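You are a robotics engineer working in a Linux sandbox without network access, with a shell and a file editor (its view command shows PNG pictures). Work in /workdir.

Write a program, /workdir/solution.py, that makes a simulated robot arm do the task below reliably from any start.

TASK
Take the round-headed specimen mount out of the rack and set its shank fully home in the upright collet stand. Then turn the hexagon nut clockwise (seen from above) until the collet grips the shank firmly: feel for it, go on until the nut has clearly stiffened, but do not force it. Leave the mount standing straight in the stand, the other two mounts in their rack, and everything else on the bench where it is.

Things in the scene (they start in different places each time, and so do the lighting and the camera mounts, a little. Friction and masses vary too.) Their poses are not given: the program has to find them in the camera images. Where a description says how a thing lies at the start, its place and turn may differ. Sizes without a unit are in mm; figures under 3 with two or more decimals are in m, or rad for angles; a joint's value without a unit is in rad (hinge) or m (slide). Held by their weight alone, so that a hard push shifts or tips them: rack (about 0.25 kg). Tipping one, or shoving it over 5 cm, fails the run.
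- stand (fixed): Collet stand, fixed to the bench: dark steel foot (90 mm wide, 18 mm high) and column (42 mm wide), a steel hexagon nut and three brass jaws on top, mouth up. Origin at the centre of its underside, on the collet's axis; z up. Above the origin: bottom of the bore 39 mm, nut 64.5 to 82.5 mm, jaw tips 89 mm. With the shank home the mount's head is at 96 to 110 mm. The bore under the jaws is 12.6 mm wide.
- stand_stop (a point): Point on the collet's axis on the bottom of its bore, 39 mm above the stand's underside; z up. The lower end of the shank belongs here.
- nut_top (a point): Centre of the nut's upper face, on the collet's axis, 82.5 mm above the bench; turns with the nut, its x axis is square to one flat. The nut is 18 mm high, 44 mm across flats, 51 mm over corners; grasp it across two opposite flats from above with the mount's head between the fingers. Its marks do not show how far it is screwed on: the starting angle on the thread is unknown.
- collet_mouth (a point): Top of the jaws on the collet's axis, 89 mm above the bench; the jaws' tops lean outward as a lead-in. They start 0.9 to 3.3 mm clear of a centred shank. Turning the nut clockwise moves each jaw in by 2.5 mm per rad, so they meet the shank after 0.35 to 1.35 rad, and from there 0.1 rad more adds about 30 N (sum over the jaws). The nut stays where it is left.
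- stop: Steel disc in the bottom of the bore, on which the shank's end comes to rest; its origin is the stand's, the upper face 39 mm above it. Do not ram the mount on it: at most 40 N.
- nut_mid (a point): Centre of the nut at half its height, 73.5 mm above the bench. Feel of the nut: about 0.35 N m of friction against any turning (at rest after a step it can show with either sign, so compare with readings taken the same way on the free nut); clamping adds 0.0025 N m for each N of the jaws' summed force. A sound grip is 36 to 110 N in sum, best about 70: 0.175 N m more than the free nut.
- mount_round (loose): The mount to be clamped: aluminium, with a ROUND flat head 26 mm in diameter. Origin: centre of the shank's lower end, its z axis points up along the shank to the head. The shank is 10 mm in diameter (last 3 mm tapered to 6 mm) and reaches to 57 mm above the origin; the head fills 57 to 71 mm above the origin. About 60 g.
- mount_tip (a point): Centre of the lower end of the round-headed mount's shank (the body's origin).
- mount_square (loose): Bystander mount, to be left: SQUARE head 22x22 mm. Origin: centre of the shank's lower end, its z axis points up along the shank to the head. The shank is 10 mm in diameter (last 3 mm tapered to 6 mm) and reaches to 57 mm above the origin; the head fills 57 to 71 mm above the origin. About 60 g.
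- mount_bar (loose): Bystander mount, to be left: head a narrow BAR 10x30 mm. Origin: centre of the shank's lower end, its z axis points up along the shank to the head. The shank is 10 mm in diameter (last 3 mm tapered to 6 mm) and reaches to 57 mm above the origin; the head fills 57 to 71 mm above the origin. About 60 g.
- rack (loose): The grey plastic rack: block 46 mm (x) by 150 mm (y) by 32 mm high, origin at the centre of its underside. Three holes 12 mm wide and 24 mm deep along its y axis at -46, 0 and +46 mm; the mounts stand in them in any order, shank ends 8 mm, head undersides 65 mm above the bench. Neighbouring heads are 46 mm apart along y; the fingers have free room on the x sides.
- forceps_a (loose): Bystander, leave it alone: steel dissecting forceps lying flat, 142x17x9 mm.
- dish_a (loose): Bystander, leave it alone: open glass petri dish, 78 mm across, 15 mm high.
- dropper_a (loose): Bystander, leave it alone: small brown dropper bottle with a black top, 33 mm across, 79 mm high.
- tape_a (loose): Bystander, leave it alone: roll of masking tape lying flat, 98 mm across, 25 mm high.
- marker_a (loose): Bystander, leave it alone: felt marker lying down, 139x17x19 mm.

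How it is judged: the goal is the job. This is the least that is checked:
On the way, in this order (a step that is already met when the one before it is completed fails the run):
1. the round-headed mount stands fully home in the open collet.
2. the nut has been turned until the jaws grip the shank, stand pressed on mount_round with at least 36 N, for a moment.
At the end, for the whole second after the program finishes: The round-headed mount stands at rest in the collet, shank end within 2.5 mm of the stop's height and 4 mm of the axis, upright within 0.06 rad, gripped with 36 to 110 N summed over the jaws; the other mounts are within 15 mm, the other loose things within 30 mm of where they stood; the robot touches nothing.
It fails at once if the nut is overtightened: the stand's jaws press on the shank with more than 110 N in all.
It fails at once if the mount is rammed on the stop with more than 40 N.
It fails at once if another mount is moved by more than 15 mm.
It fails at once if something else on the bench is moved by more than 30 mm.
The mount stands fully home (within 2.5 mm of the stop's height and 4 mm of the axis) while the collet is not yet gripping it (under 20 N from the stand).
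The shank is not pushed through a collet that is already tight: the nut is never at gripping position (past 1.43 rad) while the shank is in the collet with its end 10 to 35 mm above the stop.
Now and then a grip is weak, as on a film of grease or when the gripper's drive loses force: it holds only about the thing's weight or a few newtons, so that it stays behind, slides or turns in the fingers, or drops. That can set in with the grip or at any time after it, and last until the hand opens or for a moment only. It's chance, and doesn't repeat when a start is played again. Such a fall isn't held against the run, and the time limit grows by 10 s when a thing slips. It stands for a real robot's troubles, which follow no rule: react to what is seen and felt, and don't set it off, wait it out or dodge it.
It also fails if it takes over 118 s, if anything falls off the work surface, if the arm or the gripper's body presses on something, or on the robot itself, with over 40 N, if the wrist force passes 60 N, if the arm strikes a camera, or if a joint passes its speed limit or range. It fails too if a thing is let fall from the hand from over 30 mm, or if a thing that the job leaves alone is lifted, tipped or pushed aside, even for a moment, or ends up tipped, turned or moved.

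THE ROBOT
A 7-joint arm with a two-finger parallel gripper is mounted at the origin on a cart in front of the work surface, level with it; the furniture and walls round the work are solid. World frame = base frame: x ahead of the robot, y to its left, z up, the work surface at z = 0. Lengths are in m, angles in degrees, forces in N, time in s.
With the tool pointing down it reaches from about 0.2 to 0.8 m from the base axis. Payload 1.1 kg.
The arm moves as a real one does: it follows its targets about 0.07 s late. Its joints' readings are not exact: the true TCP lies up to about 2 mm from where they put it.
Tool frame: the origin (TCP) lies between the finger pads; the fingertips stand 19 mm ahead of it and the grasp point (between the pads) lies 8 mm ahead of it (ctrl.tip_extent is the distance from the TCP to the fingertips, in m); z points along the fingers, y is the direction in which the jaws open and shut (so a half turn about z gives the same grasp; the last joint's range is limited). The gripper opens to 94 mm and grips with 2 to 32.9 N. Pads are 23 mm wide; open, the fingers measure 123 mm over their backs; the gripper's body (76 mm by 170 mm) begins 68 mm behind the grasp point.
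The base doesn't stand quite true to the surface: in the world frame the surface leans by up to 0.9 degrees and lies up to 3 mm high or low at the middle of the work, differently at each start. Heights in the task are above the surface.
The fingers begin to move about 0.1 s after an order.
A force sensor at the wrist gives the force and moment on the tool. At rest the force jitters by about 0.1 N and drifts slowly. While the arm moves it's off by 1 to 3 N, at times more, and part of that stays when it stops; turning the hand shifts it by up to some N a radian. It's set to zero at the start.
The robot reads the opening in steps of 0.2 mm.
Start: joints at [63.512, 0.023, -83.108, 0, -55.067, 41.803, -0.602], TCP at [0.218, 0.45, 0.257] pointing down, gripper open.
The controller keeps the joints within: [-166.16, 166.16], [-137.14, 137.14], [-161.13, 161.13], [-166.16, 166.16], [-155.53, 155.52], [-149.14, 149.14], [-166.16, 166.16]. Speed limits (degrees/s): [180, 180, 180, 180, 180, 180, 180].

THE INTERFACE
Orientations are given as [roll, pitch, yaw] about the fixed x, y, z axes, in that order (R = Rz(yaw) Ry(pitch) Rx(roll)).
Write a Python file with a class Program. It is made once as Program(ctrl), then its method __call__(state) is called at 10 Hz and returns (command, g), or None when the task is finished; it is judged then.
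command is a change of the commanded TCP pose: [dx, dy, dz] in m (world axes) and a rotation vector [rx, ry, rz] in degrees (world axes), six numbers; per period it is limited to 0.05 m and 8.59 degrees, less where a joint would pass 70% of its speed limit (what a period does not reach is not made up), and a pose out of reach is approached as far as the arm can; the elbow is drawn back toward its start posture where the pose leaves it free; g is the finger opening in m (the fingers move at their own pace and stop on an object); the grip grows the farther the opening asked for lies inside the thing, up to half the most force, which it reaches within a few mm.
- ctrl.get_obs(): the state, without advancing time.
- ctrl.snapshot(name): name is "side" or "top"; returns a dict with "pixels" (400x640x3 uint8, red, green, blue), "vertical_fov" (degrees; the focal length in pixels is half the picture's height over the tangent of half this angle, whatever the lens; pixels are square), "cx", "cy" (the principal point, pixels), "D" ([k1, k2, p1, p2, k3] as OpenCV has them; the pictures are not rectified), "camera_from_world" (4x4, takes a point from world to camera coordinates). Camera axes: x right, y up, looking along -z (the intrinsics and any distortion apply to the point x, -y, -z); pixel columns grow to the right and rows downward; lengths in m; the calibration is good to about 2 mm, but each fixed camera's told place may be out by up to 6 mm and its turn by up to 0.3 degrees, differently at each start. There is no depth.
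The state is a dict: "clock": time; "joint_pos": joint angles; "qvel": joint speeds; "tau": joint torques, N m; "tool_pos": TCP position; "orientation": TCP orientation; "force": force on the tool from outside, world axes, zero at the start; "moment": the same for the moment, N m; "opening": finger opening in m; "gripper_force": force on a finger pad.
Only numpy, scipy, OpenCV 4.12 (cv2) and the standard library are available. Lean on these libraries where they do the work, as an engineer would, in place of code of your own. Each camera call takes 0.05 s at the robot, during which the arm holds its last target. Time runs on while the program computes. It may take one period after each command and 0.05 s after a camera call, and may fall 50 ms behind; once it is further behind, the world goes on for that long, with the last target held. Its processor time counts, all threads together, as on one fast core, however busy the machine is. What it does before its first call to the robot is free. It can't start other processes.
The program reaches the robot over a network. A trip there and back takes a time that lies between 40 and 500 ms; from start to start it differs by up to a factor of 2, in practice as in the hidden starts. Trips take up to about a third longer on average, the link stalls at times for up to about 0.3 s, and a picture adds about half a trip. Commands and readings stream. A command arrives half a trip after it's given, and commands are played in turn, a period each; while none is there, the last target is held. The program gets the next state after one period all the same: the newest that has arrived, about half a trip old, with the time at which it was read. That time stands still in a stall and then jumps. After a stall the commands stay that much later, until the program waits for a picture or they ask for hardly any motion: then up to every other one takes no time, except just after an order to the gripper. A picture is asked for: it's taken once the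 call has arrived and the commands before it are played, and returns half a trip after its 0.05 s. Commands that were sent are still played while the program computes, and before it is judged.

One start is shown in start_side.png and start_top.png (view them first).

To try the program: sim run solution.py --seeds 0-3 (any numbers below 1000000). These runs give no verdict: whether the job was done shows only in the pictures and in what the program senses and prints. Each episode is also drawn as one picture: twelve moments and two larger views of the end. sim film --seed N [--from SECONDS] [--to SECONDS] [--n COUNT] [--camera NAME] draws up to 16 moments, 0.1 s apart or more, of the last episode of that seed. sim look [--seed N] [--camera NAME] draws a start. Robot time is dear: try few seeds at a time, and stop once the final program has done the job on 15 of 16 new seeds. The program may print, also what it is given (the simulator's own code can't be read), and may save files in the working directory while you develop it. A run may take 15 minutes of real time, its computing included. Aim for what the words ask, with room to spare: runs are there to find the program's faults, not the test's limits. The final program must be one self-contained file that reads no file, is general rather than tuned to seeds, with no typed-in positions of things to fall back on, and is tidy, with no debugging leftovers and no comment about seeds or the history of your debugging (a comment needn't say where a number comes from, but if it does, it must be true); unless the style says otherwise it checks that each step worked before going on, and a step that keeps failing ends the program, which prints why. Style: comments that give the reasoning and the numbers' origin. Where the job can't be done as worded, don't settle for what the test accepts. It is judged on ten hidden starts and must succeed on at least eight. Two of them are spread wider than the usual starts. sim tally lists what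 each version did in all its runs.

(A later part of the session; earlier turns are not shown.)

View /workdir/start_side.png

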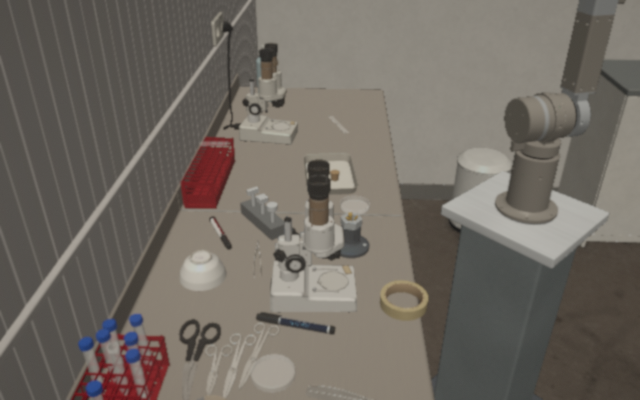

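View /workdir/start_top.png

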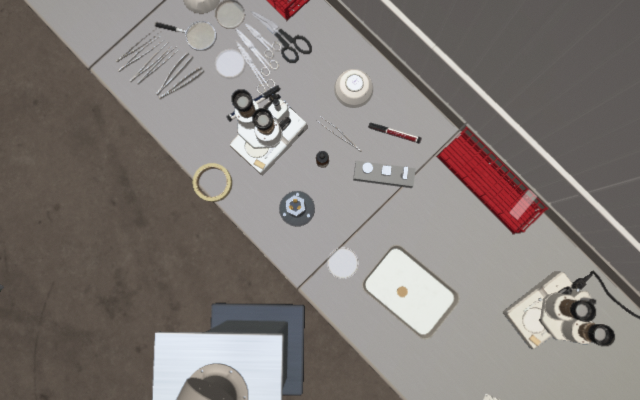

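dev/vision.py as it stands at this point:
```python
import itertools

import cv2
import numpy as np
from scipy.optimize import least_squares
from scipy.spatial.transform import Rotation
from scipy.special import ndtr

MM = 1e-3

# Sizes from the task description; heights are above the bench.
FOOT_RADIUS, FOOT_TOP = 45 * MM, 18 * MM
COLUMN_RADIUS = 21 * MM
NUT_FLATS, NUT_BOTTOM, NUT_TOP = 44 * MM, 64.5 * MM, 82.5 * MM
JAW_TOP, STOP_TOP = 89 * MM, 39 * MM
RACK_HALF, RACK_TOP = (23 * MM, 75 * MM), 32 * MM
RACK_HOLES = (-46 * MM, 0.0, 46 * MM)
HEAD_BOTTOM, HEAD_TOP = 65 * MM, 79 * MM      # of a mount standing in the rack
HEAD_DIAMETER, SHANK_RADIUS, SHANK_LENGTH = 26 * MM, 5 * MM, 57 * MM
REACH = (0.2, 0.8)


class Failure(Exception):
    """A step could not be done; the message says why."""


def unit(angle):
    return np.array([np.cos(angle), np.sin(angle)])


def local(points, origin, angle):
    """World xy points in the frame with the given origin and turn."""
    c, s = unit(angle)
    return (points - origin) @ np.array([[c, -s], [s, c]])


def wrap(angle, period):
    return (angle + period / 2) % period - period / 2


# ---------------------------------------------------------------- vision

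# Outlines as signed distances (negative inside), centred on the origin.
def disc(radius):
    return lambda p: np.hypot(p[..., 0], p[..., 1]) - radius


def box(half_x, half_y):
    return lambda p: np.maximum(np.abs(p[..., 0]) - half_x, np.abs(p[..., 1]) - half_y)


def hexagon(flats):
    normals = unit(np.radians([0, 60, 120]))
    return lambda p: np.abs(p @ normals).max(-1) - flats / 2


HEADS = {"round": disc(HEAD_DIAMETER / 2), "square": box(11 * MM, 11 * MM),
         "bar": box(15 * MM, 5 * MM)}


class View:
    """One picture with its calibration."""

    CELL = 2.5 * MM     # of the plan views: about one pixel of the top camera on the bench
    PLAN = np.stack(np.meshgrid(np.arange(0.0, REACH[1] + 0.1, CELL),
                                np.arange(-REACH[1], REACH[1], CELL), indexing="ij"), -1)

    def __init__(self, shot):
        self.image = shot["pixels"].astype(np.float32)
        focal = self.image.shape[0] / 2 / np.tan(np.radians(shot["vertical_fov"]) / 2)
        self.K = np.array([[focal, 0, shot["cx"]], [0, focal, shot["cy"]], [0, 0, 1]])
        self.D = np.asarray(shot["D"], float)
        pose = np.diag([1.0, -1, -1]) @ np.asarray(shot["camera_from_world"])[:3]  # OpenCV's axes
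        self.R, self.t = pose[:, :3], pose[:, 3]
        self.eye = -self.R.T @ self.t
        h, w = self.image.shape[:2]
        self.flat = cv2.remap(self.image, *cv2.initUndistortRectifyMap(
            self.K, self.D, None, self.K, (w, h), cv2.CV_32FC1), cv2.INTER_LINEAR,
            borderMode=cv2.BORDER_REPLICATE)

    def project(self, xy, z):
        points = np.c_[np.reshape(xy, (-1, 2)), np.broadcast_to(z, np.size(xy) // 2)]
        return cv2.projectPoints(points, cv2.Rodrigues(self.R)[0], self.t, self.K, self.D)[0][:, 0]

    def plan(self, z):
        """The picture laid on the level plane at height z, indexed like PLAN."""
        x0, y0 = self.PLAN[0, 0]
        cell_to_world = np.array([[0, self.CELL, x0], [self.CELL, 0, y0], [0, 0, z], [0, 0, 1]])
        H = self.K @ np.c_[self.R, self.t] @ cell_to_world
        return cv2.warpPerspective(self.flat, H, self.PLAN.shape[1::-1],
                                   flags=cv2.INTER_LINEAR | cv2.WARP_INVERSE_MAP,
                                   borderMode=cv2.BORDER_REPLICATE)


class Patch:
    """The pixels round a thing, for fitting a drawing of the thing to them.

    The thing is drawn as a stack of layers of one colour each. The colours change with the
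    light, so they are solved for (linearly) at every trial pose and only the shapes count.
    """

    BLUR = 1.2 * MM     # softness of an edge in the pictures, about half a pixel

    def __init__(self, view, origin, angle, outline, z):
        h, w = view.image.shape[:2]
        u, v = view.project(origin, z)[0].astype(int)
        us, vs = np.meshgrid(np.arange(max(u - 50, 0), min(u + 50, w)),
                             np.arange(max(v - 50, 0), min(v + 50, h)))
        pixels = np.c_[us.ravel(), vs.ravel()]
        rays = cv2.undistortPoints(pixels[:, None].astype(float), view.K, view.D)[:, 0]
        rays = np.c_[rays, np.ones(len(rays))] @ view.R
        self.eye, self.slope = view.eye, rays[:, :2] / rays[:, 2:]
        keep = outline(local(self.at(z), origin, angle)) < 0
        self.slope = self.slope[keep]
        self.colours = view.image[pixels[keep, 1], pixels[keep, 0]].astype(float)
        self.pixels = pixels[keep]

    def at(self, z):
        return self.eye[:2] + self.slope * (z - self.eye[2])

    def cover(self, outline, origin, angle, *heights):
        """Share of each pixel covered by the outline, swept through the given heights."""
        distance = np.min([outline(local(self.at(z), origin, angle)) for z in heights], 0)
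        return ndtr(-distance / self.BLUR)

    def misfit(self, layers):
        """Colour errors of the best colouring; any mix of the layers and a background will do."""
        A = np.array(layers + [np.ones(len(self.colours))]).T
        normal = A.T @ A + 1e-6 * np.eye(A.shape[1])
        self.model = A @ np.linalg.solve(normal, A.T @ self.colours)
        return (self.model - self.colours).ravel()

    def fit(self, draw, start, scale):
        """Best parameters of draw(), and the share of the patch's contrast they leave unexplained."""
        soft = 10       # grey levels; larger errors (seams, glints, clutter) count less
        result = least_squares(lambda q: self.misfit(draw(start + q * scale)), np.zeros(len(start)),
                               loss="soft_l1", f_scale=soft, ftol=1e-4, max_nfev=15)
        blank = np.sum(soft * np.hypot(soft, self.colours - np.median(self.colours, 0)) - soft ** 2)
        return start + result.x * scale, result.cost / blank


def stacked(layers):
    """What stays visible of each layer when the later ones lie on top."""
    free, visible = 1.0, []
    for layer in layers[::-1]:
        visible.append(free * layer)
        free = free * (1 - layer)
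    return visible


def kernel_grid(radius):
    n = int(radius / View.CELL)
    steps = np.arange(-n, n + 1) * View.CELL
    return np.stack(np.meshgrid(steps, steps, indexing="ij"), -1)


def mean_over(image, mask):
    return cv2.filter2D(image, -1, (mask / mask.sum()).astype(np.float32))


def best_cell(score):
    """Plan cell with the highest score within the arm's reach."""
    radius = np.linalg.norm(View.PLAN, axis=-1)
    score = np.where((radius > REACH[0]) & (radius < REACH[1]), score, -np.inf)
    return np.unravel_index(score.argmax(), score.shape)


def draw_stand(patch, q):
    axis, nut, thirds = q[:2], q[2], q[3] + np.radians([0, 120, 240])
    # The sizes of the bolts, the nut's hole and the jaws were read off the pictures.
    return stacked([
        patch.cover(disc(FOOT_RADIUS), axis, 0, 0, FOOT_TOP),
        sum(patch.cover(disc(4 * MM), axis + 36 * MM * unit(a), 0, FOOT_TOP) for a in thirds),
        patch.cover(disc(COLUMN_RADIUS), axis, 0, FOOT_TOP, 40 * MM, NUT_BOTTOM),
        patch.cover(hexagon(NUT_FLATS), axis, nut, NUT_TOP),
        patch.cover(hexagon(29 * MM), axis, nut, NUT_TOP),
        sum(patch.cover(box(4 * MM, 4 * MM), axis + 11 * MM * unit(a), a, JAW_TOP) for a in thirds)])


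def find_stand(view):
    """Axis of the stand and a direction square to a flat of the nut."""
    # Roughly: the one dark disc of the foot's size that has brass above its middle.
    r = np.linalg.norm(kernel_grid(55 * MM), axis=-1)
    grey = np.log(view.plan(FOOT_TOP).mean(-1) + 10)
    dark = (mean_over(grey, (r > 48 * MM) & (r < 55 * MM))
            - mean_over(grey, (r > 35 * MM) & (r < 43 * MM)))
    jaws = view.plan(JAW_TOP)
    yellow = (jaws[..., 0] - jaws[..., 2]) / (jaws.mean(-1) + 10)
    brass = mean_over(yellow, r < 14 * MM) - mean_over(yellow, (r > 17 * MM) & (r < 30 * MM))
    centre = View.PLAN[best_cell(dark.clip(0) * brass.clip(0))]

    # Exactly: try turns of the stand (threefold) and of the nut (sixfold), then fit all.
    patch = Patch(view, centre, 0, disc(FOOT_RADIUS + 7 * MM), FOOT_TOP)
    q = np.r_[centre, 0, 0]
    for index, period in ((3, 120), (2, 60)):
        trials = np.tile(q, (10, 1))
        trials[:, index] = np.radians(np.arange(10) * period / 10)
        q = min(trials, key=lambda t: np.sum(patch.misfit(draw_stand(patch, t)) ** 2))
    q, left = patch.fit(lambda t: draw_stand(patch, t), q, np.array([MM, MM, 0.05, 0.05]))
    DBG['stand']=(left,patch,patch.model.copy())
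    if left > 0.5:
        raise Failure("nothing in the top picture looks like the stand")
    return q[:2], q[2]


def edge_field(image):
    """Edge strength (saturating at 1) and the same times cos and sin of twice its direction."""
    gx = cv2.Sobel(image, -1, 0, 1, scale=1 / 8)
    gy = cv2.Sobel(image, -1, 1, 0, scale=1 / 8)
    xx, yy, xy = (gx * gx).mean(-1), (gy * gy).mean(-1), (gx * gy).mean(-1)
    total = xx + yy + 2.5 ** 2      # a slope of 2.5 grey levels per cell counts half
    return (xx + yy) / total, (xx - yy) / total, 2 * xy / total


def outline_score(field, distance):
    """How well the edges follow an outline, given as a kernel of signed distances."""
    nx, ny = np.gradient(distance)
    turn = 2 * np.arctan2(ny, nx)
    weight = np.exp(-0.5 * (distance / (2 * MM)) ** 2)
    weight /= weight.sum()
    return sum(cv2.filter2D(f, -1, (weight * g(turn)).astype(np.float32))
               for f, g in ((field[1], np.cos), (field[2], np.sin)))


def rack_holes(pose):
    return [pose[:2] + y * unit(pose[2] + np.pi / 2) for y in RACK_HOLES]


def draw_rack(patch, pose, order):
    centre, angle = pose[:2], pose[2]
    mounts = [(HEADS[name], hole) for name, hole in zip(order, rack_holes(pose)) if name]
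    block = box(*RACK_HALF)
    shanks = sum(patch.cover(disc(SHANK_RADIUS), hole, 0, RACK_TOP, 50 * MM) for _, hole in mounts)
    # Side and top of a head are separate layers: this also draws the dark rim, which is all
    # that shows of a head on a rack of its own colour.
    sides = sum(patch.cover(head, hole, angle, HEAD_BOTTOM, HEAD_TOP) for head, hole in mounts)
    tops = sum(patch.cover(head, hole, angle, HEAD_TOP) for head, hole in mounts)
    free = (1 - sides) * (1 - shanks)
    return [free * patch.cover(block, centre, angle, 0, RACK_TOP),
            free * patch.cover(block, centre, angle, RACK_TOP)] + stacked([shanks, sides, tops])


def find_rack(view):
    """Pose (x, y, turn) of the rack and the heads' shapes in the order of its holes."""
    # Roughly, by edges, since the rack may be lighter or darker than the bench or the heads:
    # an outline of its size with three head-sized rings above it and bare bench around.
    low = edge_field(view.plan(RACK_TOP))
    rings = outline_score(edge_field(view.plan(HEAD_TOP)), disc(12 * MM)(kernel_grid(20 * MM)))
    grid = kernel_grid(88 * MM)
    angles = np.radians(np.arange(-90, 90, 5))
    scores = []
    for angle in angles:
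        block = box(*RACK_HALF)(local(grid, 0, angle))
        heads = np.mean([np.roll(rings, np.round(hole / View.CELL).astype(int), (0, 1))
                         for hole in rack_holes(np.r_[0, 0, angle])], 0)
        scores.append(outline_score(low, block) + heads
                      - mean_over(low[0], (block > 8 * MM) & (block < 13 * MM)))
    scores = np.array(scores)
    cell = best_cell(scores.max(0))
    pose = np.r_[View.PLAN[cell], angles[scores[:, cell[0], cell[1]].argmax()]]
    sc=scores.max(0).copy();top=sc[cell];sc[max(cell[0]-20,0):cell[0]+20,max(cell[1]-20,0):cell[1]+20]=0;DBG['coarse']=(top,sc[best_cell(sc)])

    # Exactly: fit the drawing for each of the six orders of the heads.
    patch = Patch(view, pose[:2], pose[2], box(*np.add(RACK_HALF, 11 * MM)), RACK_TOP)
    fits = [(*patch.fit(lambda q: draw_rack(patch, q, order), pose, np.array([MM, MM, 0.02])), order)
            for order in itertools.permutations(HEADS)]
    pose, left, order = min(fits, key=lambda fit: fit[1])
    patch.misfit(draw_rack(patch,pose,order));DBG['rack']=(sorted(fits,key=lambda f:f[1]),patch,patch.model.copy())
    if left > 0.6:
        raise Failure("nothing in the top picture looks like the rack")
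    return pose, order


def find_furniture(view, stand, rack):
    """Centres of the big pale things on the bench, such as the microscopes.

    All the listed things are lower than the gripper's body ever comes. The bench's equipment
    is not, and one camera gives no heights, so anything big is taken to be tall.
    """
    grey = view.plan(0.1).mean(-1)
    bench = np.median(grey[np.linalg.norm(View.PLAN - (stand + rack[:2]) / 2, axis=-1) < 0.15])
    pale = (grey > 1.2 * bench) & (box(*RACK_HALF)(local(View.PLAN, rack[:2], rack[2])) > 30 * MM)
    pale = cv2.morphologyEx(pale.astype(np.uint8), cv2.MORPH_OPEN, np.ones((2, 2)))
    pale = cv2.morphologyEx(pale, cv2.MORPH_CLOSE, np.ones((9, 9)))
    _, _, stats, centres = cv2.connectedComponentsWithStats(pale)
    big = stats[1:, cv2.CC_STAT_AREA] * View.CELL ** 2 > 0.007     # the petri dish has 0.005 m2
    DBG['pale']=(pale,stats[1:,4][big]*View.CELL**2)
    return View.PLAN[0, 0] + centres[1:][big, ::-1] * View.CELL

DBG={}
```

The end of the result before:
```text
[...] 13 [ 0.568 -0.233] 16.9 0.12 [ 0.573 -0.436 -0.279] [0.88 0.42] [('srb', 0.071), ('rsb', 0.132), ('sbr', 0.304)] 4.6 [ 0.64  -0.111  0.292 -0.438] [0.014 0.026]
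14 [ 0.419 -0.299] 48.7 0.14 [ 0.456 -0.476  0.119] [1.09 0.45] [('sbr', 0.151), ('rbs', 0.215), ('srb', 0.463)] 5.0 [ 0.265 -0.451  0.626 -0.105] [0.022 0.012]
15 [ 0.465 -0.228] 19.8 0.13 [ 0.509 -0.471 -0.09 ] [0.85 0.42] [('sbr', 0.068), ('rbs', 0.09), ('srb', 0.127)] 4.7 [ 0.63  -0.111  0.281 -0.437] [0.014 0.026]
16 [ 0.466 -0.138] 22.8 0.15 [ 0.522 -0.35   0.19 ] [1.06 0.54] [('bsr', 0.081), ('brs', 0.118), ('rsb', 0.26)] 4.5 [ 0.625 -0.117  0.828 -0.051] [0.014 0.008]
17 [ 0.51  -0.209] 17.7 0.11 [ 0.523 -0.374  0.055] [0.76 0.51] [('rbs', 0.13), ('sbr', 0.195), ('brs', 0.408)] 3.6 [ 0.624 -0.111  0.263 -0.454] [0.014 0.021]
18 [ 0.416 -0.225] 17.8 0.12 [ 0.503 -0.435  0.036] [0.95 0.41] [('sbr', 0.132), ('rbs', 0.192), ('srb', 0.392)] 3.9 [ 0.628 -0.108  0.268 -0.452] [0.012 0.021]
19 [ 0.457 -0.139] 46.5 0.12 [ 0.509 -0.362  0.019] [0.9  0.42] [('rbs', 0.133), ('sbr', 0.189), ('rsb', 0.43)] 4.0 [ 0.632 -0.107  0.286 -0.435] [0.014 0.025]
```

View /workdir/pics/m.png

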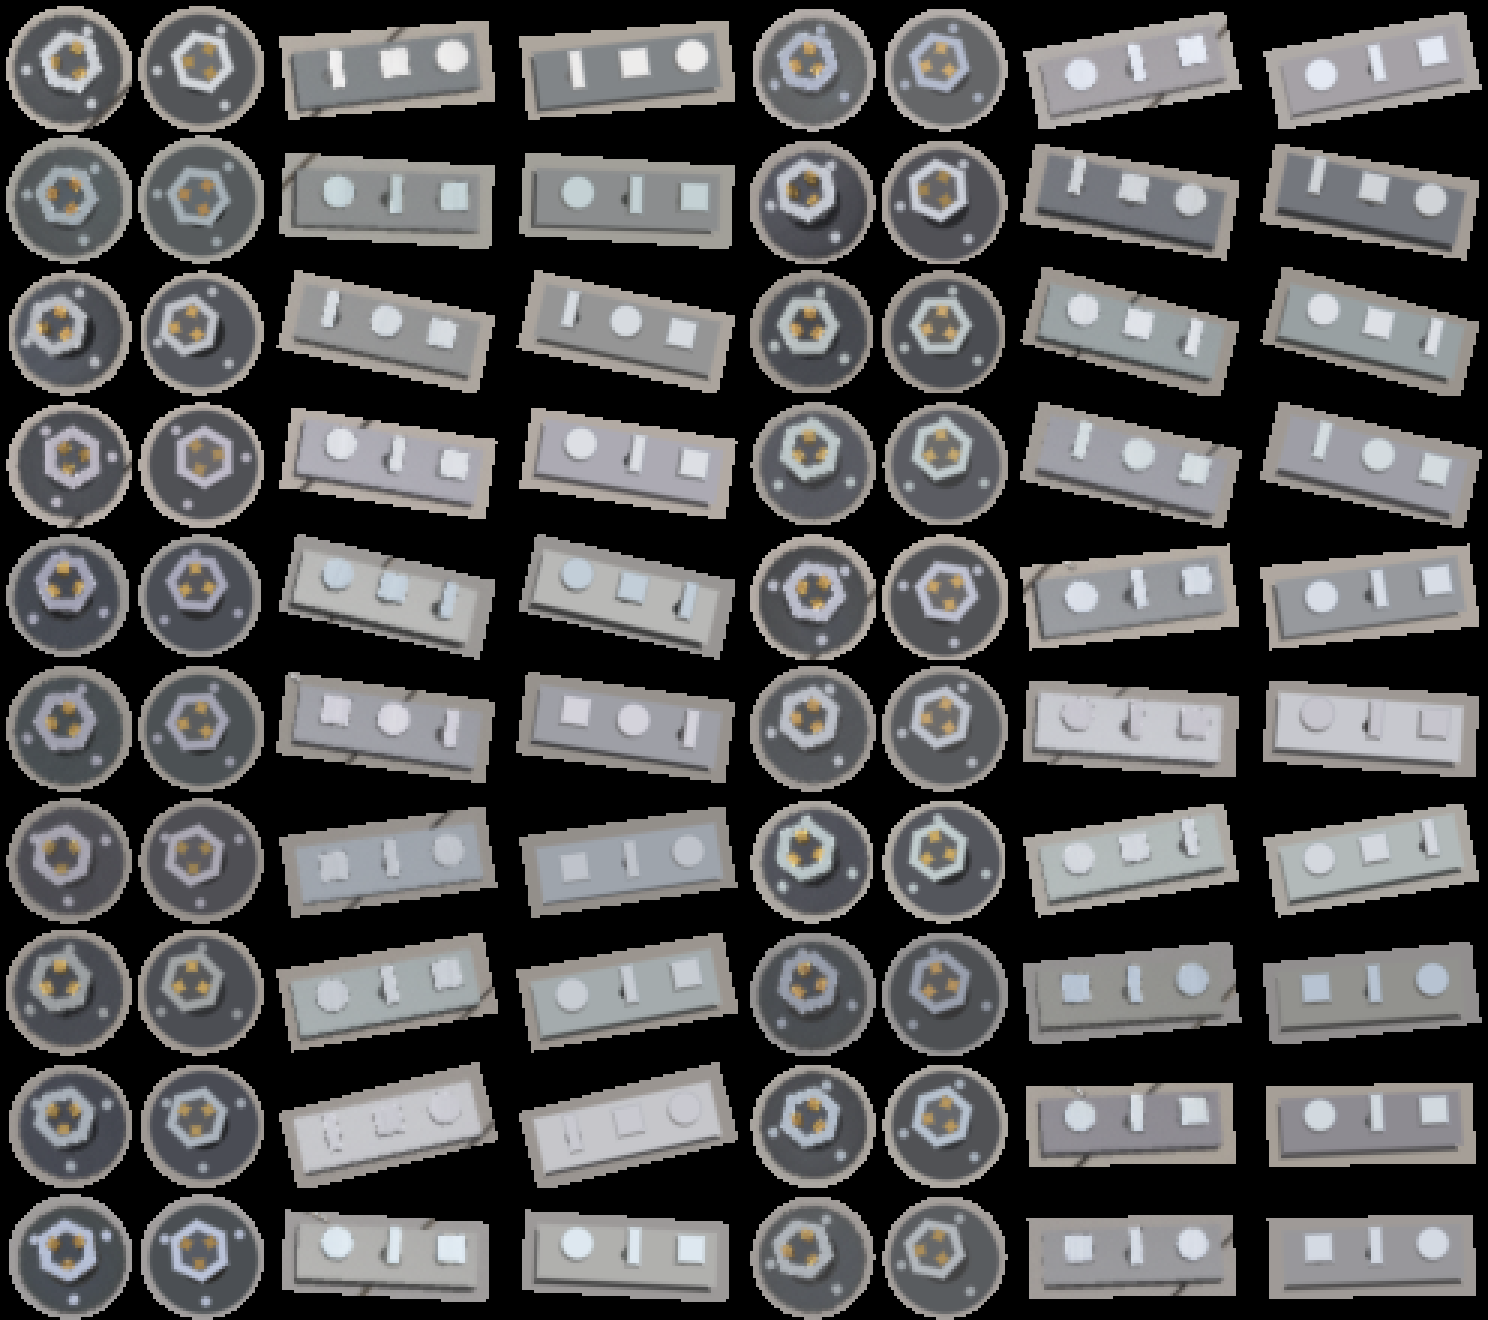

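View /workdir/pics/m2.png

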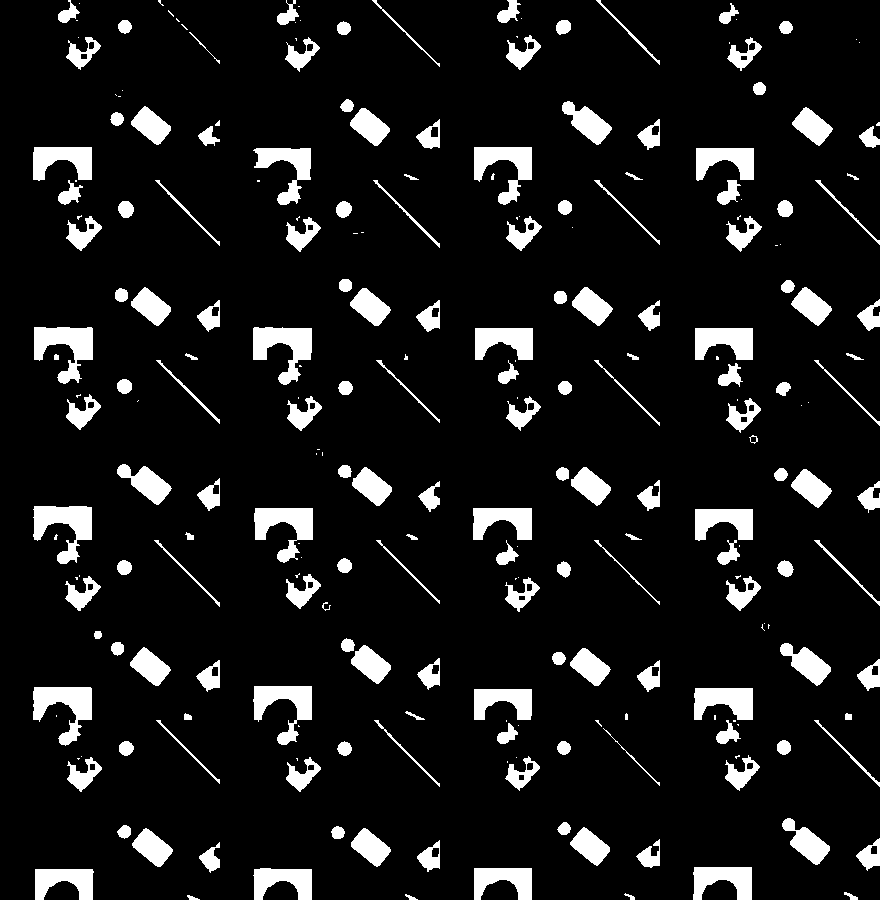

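```bash
cd /workdir; cat > dev/motion.py <<'E'


# ---------------------------------------------------------------- arm

class Arm:
    """Motion primitives. Each is a generator that yields one command per period.

    The hand points down; its heading is the direction in which the fingers open. Readings
    come late by an unknown, changing time, so every wait is for something seen in them.
    """

    def __init__(self, state, tip_extent):
        self.state, self.tip_extent = state, tip_extent
        self.opening = OPEN_FULL
        self.heading = np.arctan2(*state["tool_pos"][1::-1]) + np.pi / 2
        self.heading = self.read_heading()
        self.target = self.tip

    # Positions are those of the point midway between the fingertips.
    @property
    def tip(self):
        return self.state["tool_pos"] + self.tip_extent * self.axes[:, 2]

    @property
    def axes(self):
        return Rotation.from_euler("xyz", self.state["orientation"], degrees=True).as_matrix()

    def read_heading(self):
        x, y = self.axes[:2, 1]
        return self.heading + wrap(np.arctan2(y, x) - self.heading, 2 * np.pi)

    def step(self, target=None, heading=None):
        target = self.target if target is None else np.array(target)
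        heading = self.heading if heading is None else heading
        command = np.r_[target - self.target, 0, 0, np.degrees(heading - self.heading)]
        self.target, self.heading = target, heading
        yield command

    def wait_for(self, done, seconds):
        """Hold still until done() is true of a new reading; False if the time runs out."""
        end = self.state["clock"] + seconds
        while self.state["clock"] < end:
            before = self.state
            yield from self.step()
            if self.state["clock"] > before["clock"] and done(before):
                return True
        return False

    def average(self, count=3):
        """Mean force, moment about the vertical and fingertip position over new readings."""
        rows = []
        while len(rows) < count:
            if (yield from self.wait_for(lambda _: True, 1.0)):
                rows.append(np.r_[self.state["force"], self.state["moment"][2], self.tip])
        mean = np.mean(rows, 0)
        return mean[:3], mean[3], mean[4:]

    def follow(self, path, length, heading, speed):
        """Run along path(0..1) with a smooth start and stop; speed is the mean speed."""
        start = self.heading
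        turn = 0.0 if heading is None else heading - start
        # The floor keeps the acceleration of short moves low.
        seconds = max(length / speed, abs(turn) / TURN_SPEED, 2.5 * np.sqrt(length), 0.2)
        for u in np.linspace(0, 1, int(np.ceil(seconds / PERIOD)) + 1)[1:]:
            u = (1 - np.cos(np.pi * u)) / 2
            yield from self.step(path(u), start + u * turn)

    def move(self, xy=None, z=None, heading=None, speed=0.15):
        start = self.target
        goal = np.r_[start[:2] if xy is None else xy, start[2] if z is None else z]
        yield from self.follow(lambda u: start + u * (goal - start),
                               np.linalg.norm(goal - start), heading, speed)

    def swing(self, xy, z, heading):
        """A long move, on an arc round the base."""
        a, b = (np.array([np.hypot(*p), np.arctan2(p[1], p[0]), h])
                for p, h in ((self.target[:2], self.target[2]), (xy, z)))

        def path(u):
            radius, azimuth, height = a + u * (b - a)
            return np.r_[radius * unit(azimuth), height]

        yield from self.follow(path, np.linalg.norm((b - a) * (1, max(a[0], b[0]), 1)), heading, 0.25)

    def settle(self):
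        """Wait until the readings show the hand at rest on its target."""
        def arrived(before):
            # Joint friction leaves the hand up to about 2.5 mm off its target.
            return (np.linalg.norm(self.tip - self.target) < 3.5 * MM
                    and abs(self.read_heading() - self.heading) < np.radians(0.7)
                    and np.linalg.norm(self.state["tool_pos"] - before["tool_pos"]) < 0.4 * MM)

        if not (yield from self.wait_for(arrived, 2.5)) and np.linalg.norm(self.tip - self.target) > 8 * MM:
            raise Failure("the arm did not reach its target")

    def set_opening(self, opening):
        """Move the fingers and wait until they are there or have stopped on something."""
        start, self.opening = self.state["opening"], opening

        def stopped(before):
            now = self.state["opening"]
            moved = abs(now - start) > 1 * MM
            return abs(now - opening) < 2 * MM or (moved and abs(now - before["opening"]) < 0.3 * MM)

        yield from self.wait_for(stopped, 2.0)

    def lower(self, z, speed, rest_force, limit=TOUCH, watch=None):
        """Go down to height z. Returns the height of a contact, or None if there was none.

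        The target never leads the last reading by more than LEAD, whatever the link does.
        """
        lead = max(LEAD, 0.4 * speed)
        end = self.state["clock"] + (self.target[2] - z) / speed * 2 + 1.5
        while self.state["clock"] < end:
            if self.state["force"][2] - rest_force[2] > limit:
                height = self.tip[2]
                yield from self.step(np.r_[self.target[:2], height])
                return height
            if self.tip[2] < z + 1.5 * MM or (watch and not watch()):
                break
            down = max(self.target[2] - speed * PERIOD, self.tip[2] - lead, z)
            yield from self.step(np.r_[self.target[:2], min(down, self.target[2])])
        return None


# ---------------------------------------------------------------- the job

class Program:
    def __init__(self, ctrl):
        self.ctrl = ctrl
        self.arm = None
        self.steps = self.run()

    def __call__(self, state):
        if self.arm is None:
            self.arm = Arm(state, self.ctrl.tip_extent)
        self.arm.state = state
        command = next(self.steps, None)
        return None if command is None else (command, self.arm.opening)

    def say(self, text):
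        print(f"{self.arm.state['clock']:5.1f} s  {text}")

    def run(self):
        try:
            self.survey()
            yield from self.feel_stand()
            yield from self.load_mount()
            yield from self.tighten()
            self.say("done")
        except Failure as why:
            self.say(f"giving up: {why}")
        yield from self.withdraw()

    def survey(self):
        self.view = View(self.ctrl.snapshot("top"))
        self.stand_seen, self.flat = find_stand(self.view)
        self.rack, self.order = find_rack(self.view)
        self.furniture = find_furniture(self.view, self.stand_seen, self.rack)
        self.axis, self.bench = self.stand_seen.copy(), 0.0
        self.say(f"stand at {self.axis.round(3)}, rack at {self.rack[:2].round(3)}, heads {self.order}")

    def free_headings(self, xy):
        """Middle and half-width of the headings that the hand may take low down at xy."""
        relaxed = np.arctan2(xy[1], xy[0]) + np.pi / 2      # last joint in mid-range
        towards = min(self.furniture - xy, key=np.linalg.norm, default=np.ones(2))
        # The body's corners sweep a circle of 93 mm, and a microscope's upper part reaches
        # about 55 mm from its middle. Any nearer, the hand must keep its long side to it.
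        if np.linalg.norm(towards) > 0.17:
            return relaxed, np.radians(80)
        broadside = np.arctan2(towards[1], towards[0]) + np.pi / 2
        return relaxed + wrap(broadside - relaxed, np.pi), np.radians(35)

    def feel_stand(self):
        """Find the stand in the arm's own coordinates; the camera alone may be 13 mm out."""
        arm = self.arm
        middle, _ = self.free_headings(self.axis)
        # Two directions 60 degrees apart, both across flats or both across corners.
        between = middle + wrap(self.flat - middle, np.pi / 6)
        headings = between + np.radians([30, -30])
        width = NUT_FLATS / np.cos(wrap(headings[0] - self.flat, np.pi / 3))

        arm.opening = OPEN_SEARCH
        yield from arm.swing(self.axis, TRAVEL_HEIGHT, headings[0])
        yield from arm.move(z=JAW_TOP + 12 * MM)
        yield from arm.settle()
        force, _, _ = yield from arm.average(2)
        if (yield from arm.lower(NUT_GRASP, 0.04, force, limit=8)) is not None:
            raise Failure("the fingers landed on something beside the nut")

        along = []
        for heading in headings:
            yield from arm.move(self.axis, NUT_GRASP, heading)
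            along.append((yield from self.feel_nut(width)))
        self.axis = np.linalg.solve(unit(headings).T, along)

        # Height: set the nearly shut fingers down on the tips of the jaws.
        yield from arm.move(self.axis, JAW_TOP + 10 * MM, middle)
        height = yield from self.feel_top(JAW_TOP + 10 * MM, JAW_TOP - 10 * MM)
        if height is None:
            raise Failure("the collet's jaws were not felt where they were seen")
        self.bench = height - JAW_TOP
        self.say(f"stand felt {((self.axis - self.stand_seen) / MM).round(1)} mm from where it "
                 f"was seen, bench at {self.bench / MM:.1f} mm")

    def feel_nut(self, width):
        """Position of the nut's centre along the fingers' direction, by closing them on it.

        The wrist gives about 1 mm for 3 N, so the fingers pull the hand to the nut's middle.
        If they stop short with one pad on, the extra opening is twice the remaining offset
        and the force tells the side.
        """
        arm = self.arm
        across = unit(arm.heading)
        for _ in range(4):
            yield from arm.settle()
            rest, _, _ = yield from arm.average(2)
            yield from arm.set_opening(width - SQUEEZE)
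            force, _, tip = yield from arm.average(2)
            gap = arm.state["opening"] - width
            LOG('feel',np.degrees(arm.heading),width*1e3,gap*1e3,(force-rest).round(1),((tip-arm.target)*1e3).round(1))
            position = tip[:2] @ across + np.sign((force - rest)[:2] @ across) * max(gap, 0) / 2
            self.axis = self.axis + (position - self.axis @ across) * across
            yield from arm.set_opening(OPEN_SEARCH)
            if abs(gap) < 1.5 * MM:
                return position
            yield from arm.move(self.axis)
        raise Failure(f"the fingers close on something {gap / MM:+.1f} mm off the nut's width")

    def feel_top(self, above, below):
        """Height at which the nearly shut fingers touch something under them, or None."""
        arm = self.arm
        yield from arm.move(z=above)
        yield from arm.settle()
        yield from arm.set_opening(OPEN_PROBE)
        force, _, _ = yield from arm.average(2)
        return (yield from arm.lower(below, CREEP, force))

    def load_mount(self):
        for _ in range(3):
            offset = yield from self.pick_from_rack()
            if offset is not None and (yield from self.insert(offset)):
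                return
            raise Failure("slip")

    def holding(self):
        return self.arm.state["opening"] > HEAD_DIAMETER - 3 * MM

    def pick_from_rack(self):
        """Lift the mount out. Returns its sideways offset on the pads, or None if it is lost."""
        arm = self.arm
        # The camera's error is nearly the same at the rack as at the stand.
        head = rack_holes(self.rack)[self.order.index("round")] + self.axis - self.stand_seen
        middle, room = self.free_headings(head)
        heading = middle + wrap(self.rack[2] - middle, np.pi)
        # Up to 20 degrees askew the fingers still clear the neighbouring heads by 14 mm.
        heading += np.clip(np.clip(heading, middle - room, middle + room) - heading,
                           *np.radians([-20, 20]))
        yield from arm.move(z=self.bench + HEAD_TOP + 35 * MM)
        arm.opening = OPEN_HEAD
        yield from arm.move(head, heading=heading)
        yield from arm.move(z=self.bench + HEAD_TOP + 8 * MM)
        yield from arm.settle()
        force, _, _ = yield from arm.average(2)
        if (yield from arm.lower(self.bench + HEAD_BOTTOM, 0.03, force, limit=6)) is not None:
            raise Failure("the fingers landed on something in the rack")
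        yield from arm.settle()
        rest, _, tip0 = yield from arm.average(2)
        yield from arm.set_opening(HEAD_DIAMETER - SQUEEZE)
        force, _, tip = yield from arm.average(2)
        width = arm.state["opening"]
        LOG('grasp',width*1e3,(force-rest).round(1),local(tip0[:2]-head,0,heading)*1e3,local(tip[:2]-head,0,heading)*1e3,(tip[2]-self.bench)*1e3)
        if abs(width - HEAD_DIAMETER) > 2 * MM:
            raise Failure(f"the head in the fingers is {width / MM:.1f} mm wide")
        self.hang = tip[2] - (self.bench + HEAD_BOTTOM - SHANK_LENGTH)
        yield from arm.move(z=arm.target[2] + 30 * MM, speed=0.04)
        yield from arm.move(z=self.bench + JAW_TOP + 15 * MM + self.hang)
        yield from arm.settle()
        return local(head, tip[:2], heading)[1] if self.holding() else None

    def insert(self, offset):
        arm = self.arm
        middle, room = self.free_headings(self.axis)
        heading = np.clip(arm.heading, middle - room, middle + room)
        over = self.axis - offset * unit(heading + np.pi / 2)
        mouth, home = self.bench + self.hang + np.array([JAW_TOP, STOP_TOP])
        yield from arm.move(over, heading=heading)
        yield from arm.move(z=mouth + 6 * MM)
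        yield from arm.settle()
        force, _, tip = yield from arm.average(2)
        LOG('over',(tip[:2]-over)*1e3)
        height = yield from arm.lower(home + 8 * MM, 0.015, force, limit=6, watch=self.holding)
        if height is None:
            height = yield from arm.lower(home - 8 * MM, CREEP, force, limit=6, watch=self.holding)
        LOG('contact',None if height is None else (height-home)*1e3,arm.state['force']-force,(arm.tip[:2]-over)*1e3)
        if not self.holding() or height is None or height > home + 14 * MM:
            return False
        yield from arm.settle()
        yield from arm.set_opening(OPEN_HEAD)
        top = self.bench + STOP_TOP + SHANK_LENGTH + HEAD_TOP - HEAD_BOTTOM
        yield from arm.move(self.axis, top + 8 * MM)
        height = yield from self.feel_top(top + 8 * MM, top - 8 * MM)
        LOG('headtop',None if height is None else (height-top)*1e3)
        yield from arm.move(z=top + 8 * MM)
        yield from arm.settle()
        return height is not None and abs(height - top) < 2.5 * MM

    def tighten(self):
        """Turn the nut clockwise, in as many strokes as the room needs, until it has stiffened."""
        arm = self.arm
        middle, room = self.free_headings(self.axis)
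        self.free_moments, self.turned = [], 0.0
        yield from arm.set_opening(OPEN_NUT)
        for _ in range(7):
            # The flats farthest anticlockwise that the room allows.
            heading = middle + room - (middle + room - self.flat) % (np.pi / 3)
            yield from arm.move(self.axis, heading=heading)
            yield from arm.move(z=self.bench + NUT_GRASP)
            yield from arm.settle()
            _, zero, _ = yield from arm.average(4)
            yield from arm.set_opening(NUT_FLATS - SQUEEZE)
            tight = yield from self.stroke(middle - room, zero)
            yield from arm.set_opening(OPEN_NUT)
            if tight:
                return
        raise Failure("the fingers keep slipping on the nut")

    def stroke(self, last_heading, zero):
        arm = self.arm
        start = arm.read_heading()
        rise = 0.0
        while True:
            heading, moment = arm.read_heading(), arm.state["moment"][2] - zero
            gap = arm.state["opening"] - NUT_FLATS
            if gap > 1 * MM:
                raise Failure('slip on nut')
            turned = self.turned + start - heading
            if start - heading > np.radians(3):
                if turned < np.radians(15):
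                    self.free_moments.append(moment)
                else:
                    rise = moment - np.median(self.free_moments)
            if rise > 0.04 or heading < last_heading + np.radians(1):
                break
            if turned > np.radians(110):
                raise Failure("the nut turns and turns")
            yield from arm.step(heading=max(arm.heading - np.radians(1.2), heading - np.radians(6), last_heading))
        while True:
            yield from arm.wait_for(lambda _: arm.read_heading() - arm.heading < np.radians(0.8), 1.5)
            _, moment, _ = yield from arm.average(4)
            rise = moment - zero - np.median(self.free_moments)
            LOG('rise',np.degrees(self.turned+start-arm.read_heading()),rise,np.median(self.free_moments),arm.state['opening']*1e3)
            if rise > 0.155 or rise < 0.03:
                break
            turn = min((0.175 - rise) / 0.75, np.radians(6))
            yield from arm.move(heading=arm.heading - turn)
        self.flat = arm.read_heading()
        self.turned += start - self.flat
        return rise > 0.155

    def withdraw(self):
        arm = self.arm
        yield from arm.move(z=max(arm.target[2], 0.16))
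        yield from arm.settle()
E
python3 - <<'E'
s=open('/workdir/dev/vision.py').read()
s=s.replace("REACH = (0.2, 0.8)\n","""REACH = (0.2, 0.8)

PERIOD = 0.1
TURN_SPEED = np.radians(50)     # mean; the peak is then just under the limit of 8.59 degrees a period
CREEP = 0.008
LEAD = 5 * MM
TOUCH = 2.5
TRAVEL_HEIGHT = 0.30
NUT_GRASP = 68 * MM
OPEN_FULL, OPEN_SEARCH, OPEN_NUT, OPEN_HEAD, OPEN_PROBE = np.array([94, 84, 64, 44, 16]) * MM
SQUEEZE = 8 * MM
""")
open('/workdir/dev/vision.py','w').write(s)
E
cat > dev/tail.py <<'E'

import pickle,time
np.set_printoptions(precision=2,suppress=True,legacy='1.25')
_P=Program
def LOG(*a): print('      .','%.1f'%_S.arm.state['clock'],*[round(x,3) if isinstance(x,float) else x for x in a])
class Program(_P):
    def __init__(s,c):
        global _S
        _P.__init__(s,c); s.log=[]; _S=s
        s.name='/workdir/data/run_%d.pkl'%int(time.time()*1000%1e9); print(s.name)
    def __call__(s,st):
        r=_P.__call__(s,st)
        g=s.steps;n=[]
        while g is not None and hasattr(g,'gi_code'): n.append(g.gi_code.co_name); g=g.gi_yieldfrom
        s.log.append(('/'.join(x[:6] for x in n[1:4]),s.arm.target+[0,0,.019],s.arm.heading-1.5*np.pi,s.arm.opening,st))
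        if r is None or len(s.log)%50==0: pickle.dump(s.log,open(s.name,'wb'))
        return r
E
cat dev/vision.py dev/motion.py dev/tail.py > dev/t.py; sim run dev/t.py --seeds 1-2
```

```text
seed 1: ran (56.98 s, 1.08 s of it while the program computed)
  peaks (forces smoothed over 0.04 s; joint_speed as a share of its limit): {'wrist_N': 17.93, 'joint_speed': 0.44}
  printed:
    /workdir/data/run_221721517.pkl
      0.0 s  stand at [ 0.41 -0.23], rack at [ 0.45 -0.47], heads ('square', 'bar', 'round')
          . 9.5 feel 81.546 50.807 -0.911 [ -1.9 -10.8  -5.4] [-0.7 -5.8  0.9]
          . 13.6 feel 21.546 50.807 -0.911 [ 7.2  2.  -3.1] [5.  2.6 1.2]
     19.1 s  stand felt [ 5.5 -6.7] mm from where it was seen, bench at 1.9 mm
          . 24.7 grasp 24.75 [-0.2  0.1 -0.1] [0.27 0.72] [0.15 0.22] 65.369
          . 29.4 over [0.29 0.14]
          . 35.5 contact 2.157 [-3.36  0.32 13.79] [ 0.68 -0.12]
          . 40.4 headtop -1.113
          . 52.4 rise 56.416 0.095 0.344 43.956
          . 53.4 rise 62.368 0.188 0.344 43.956
     54.0 s  done
seed 2: ran (53.58 s, 1.07 s of it while the program computed)
  peaks (forces smoothed over 0.04 s; joint_speed as a share of its limit): {'wrist_N': 17.05, 'joint_speed': 0.43}
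  printed:
    /workdir/data/run_221721512.pkl
      0.0 s  stand at [ 0.43 -0.11], rack at [ 0.52 -0.27], heads ('square', 'round', 'bar')
          . 8.6 feel 107.66 50.807 -0.911 [-1.1 -5.  -0. ] [ 0.6 -0.4  0.6]
          . 11.9 feel 47.66 50.807 -0.911 [-8.2 -6.3  4.5] [-2.7 -1.9  0.5]
     17.1 s  stand felt [-3.4 -1.7] mm from where it was seen, bench at 2.0 mm
          . 22.8 grasp 24.354 [ 0. -0. -0.] [-0.07  0.22] [0.11 0.16] 65.449
          . 27.1 over [0.42 0.66]
          . 33.0 contact 1.72 [-1.7   0.64  9.26] [ 1.07 -0.19]
          . 37.2 headtop -0.874
          . 49.5 rise 55.338 0.088 0.351 43.956
          . 50.4 rise 61.289 0.178 0.351 43.956
     50.9 s  done
seed 1 drawn, picture: /workdir/pics/film_23_1.png
seed 2 drawn, picture: /workdir/pics/film_23_2.png
2 run
```

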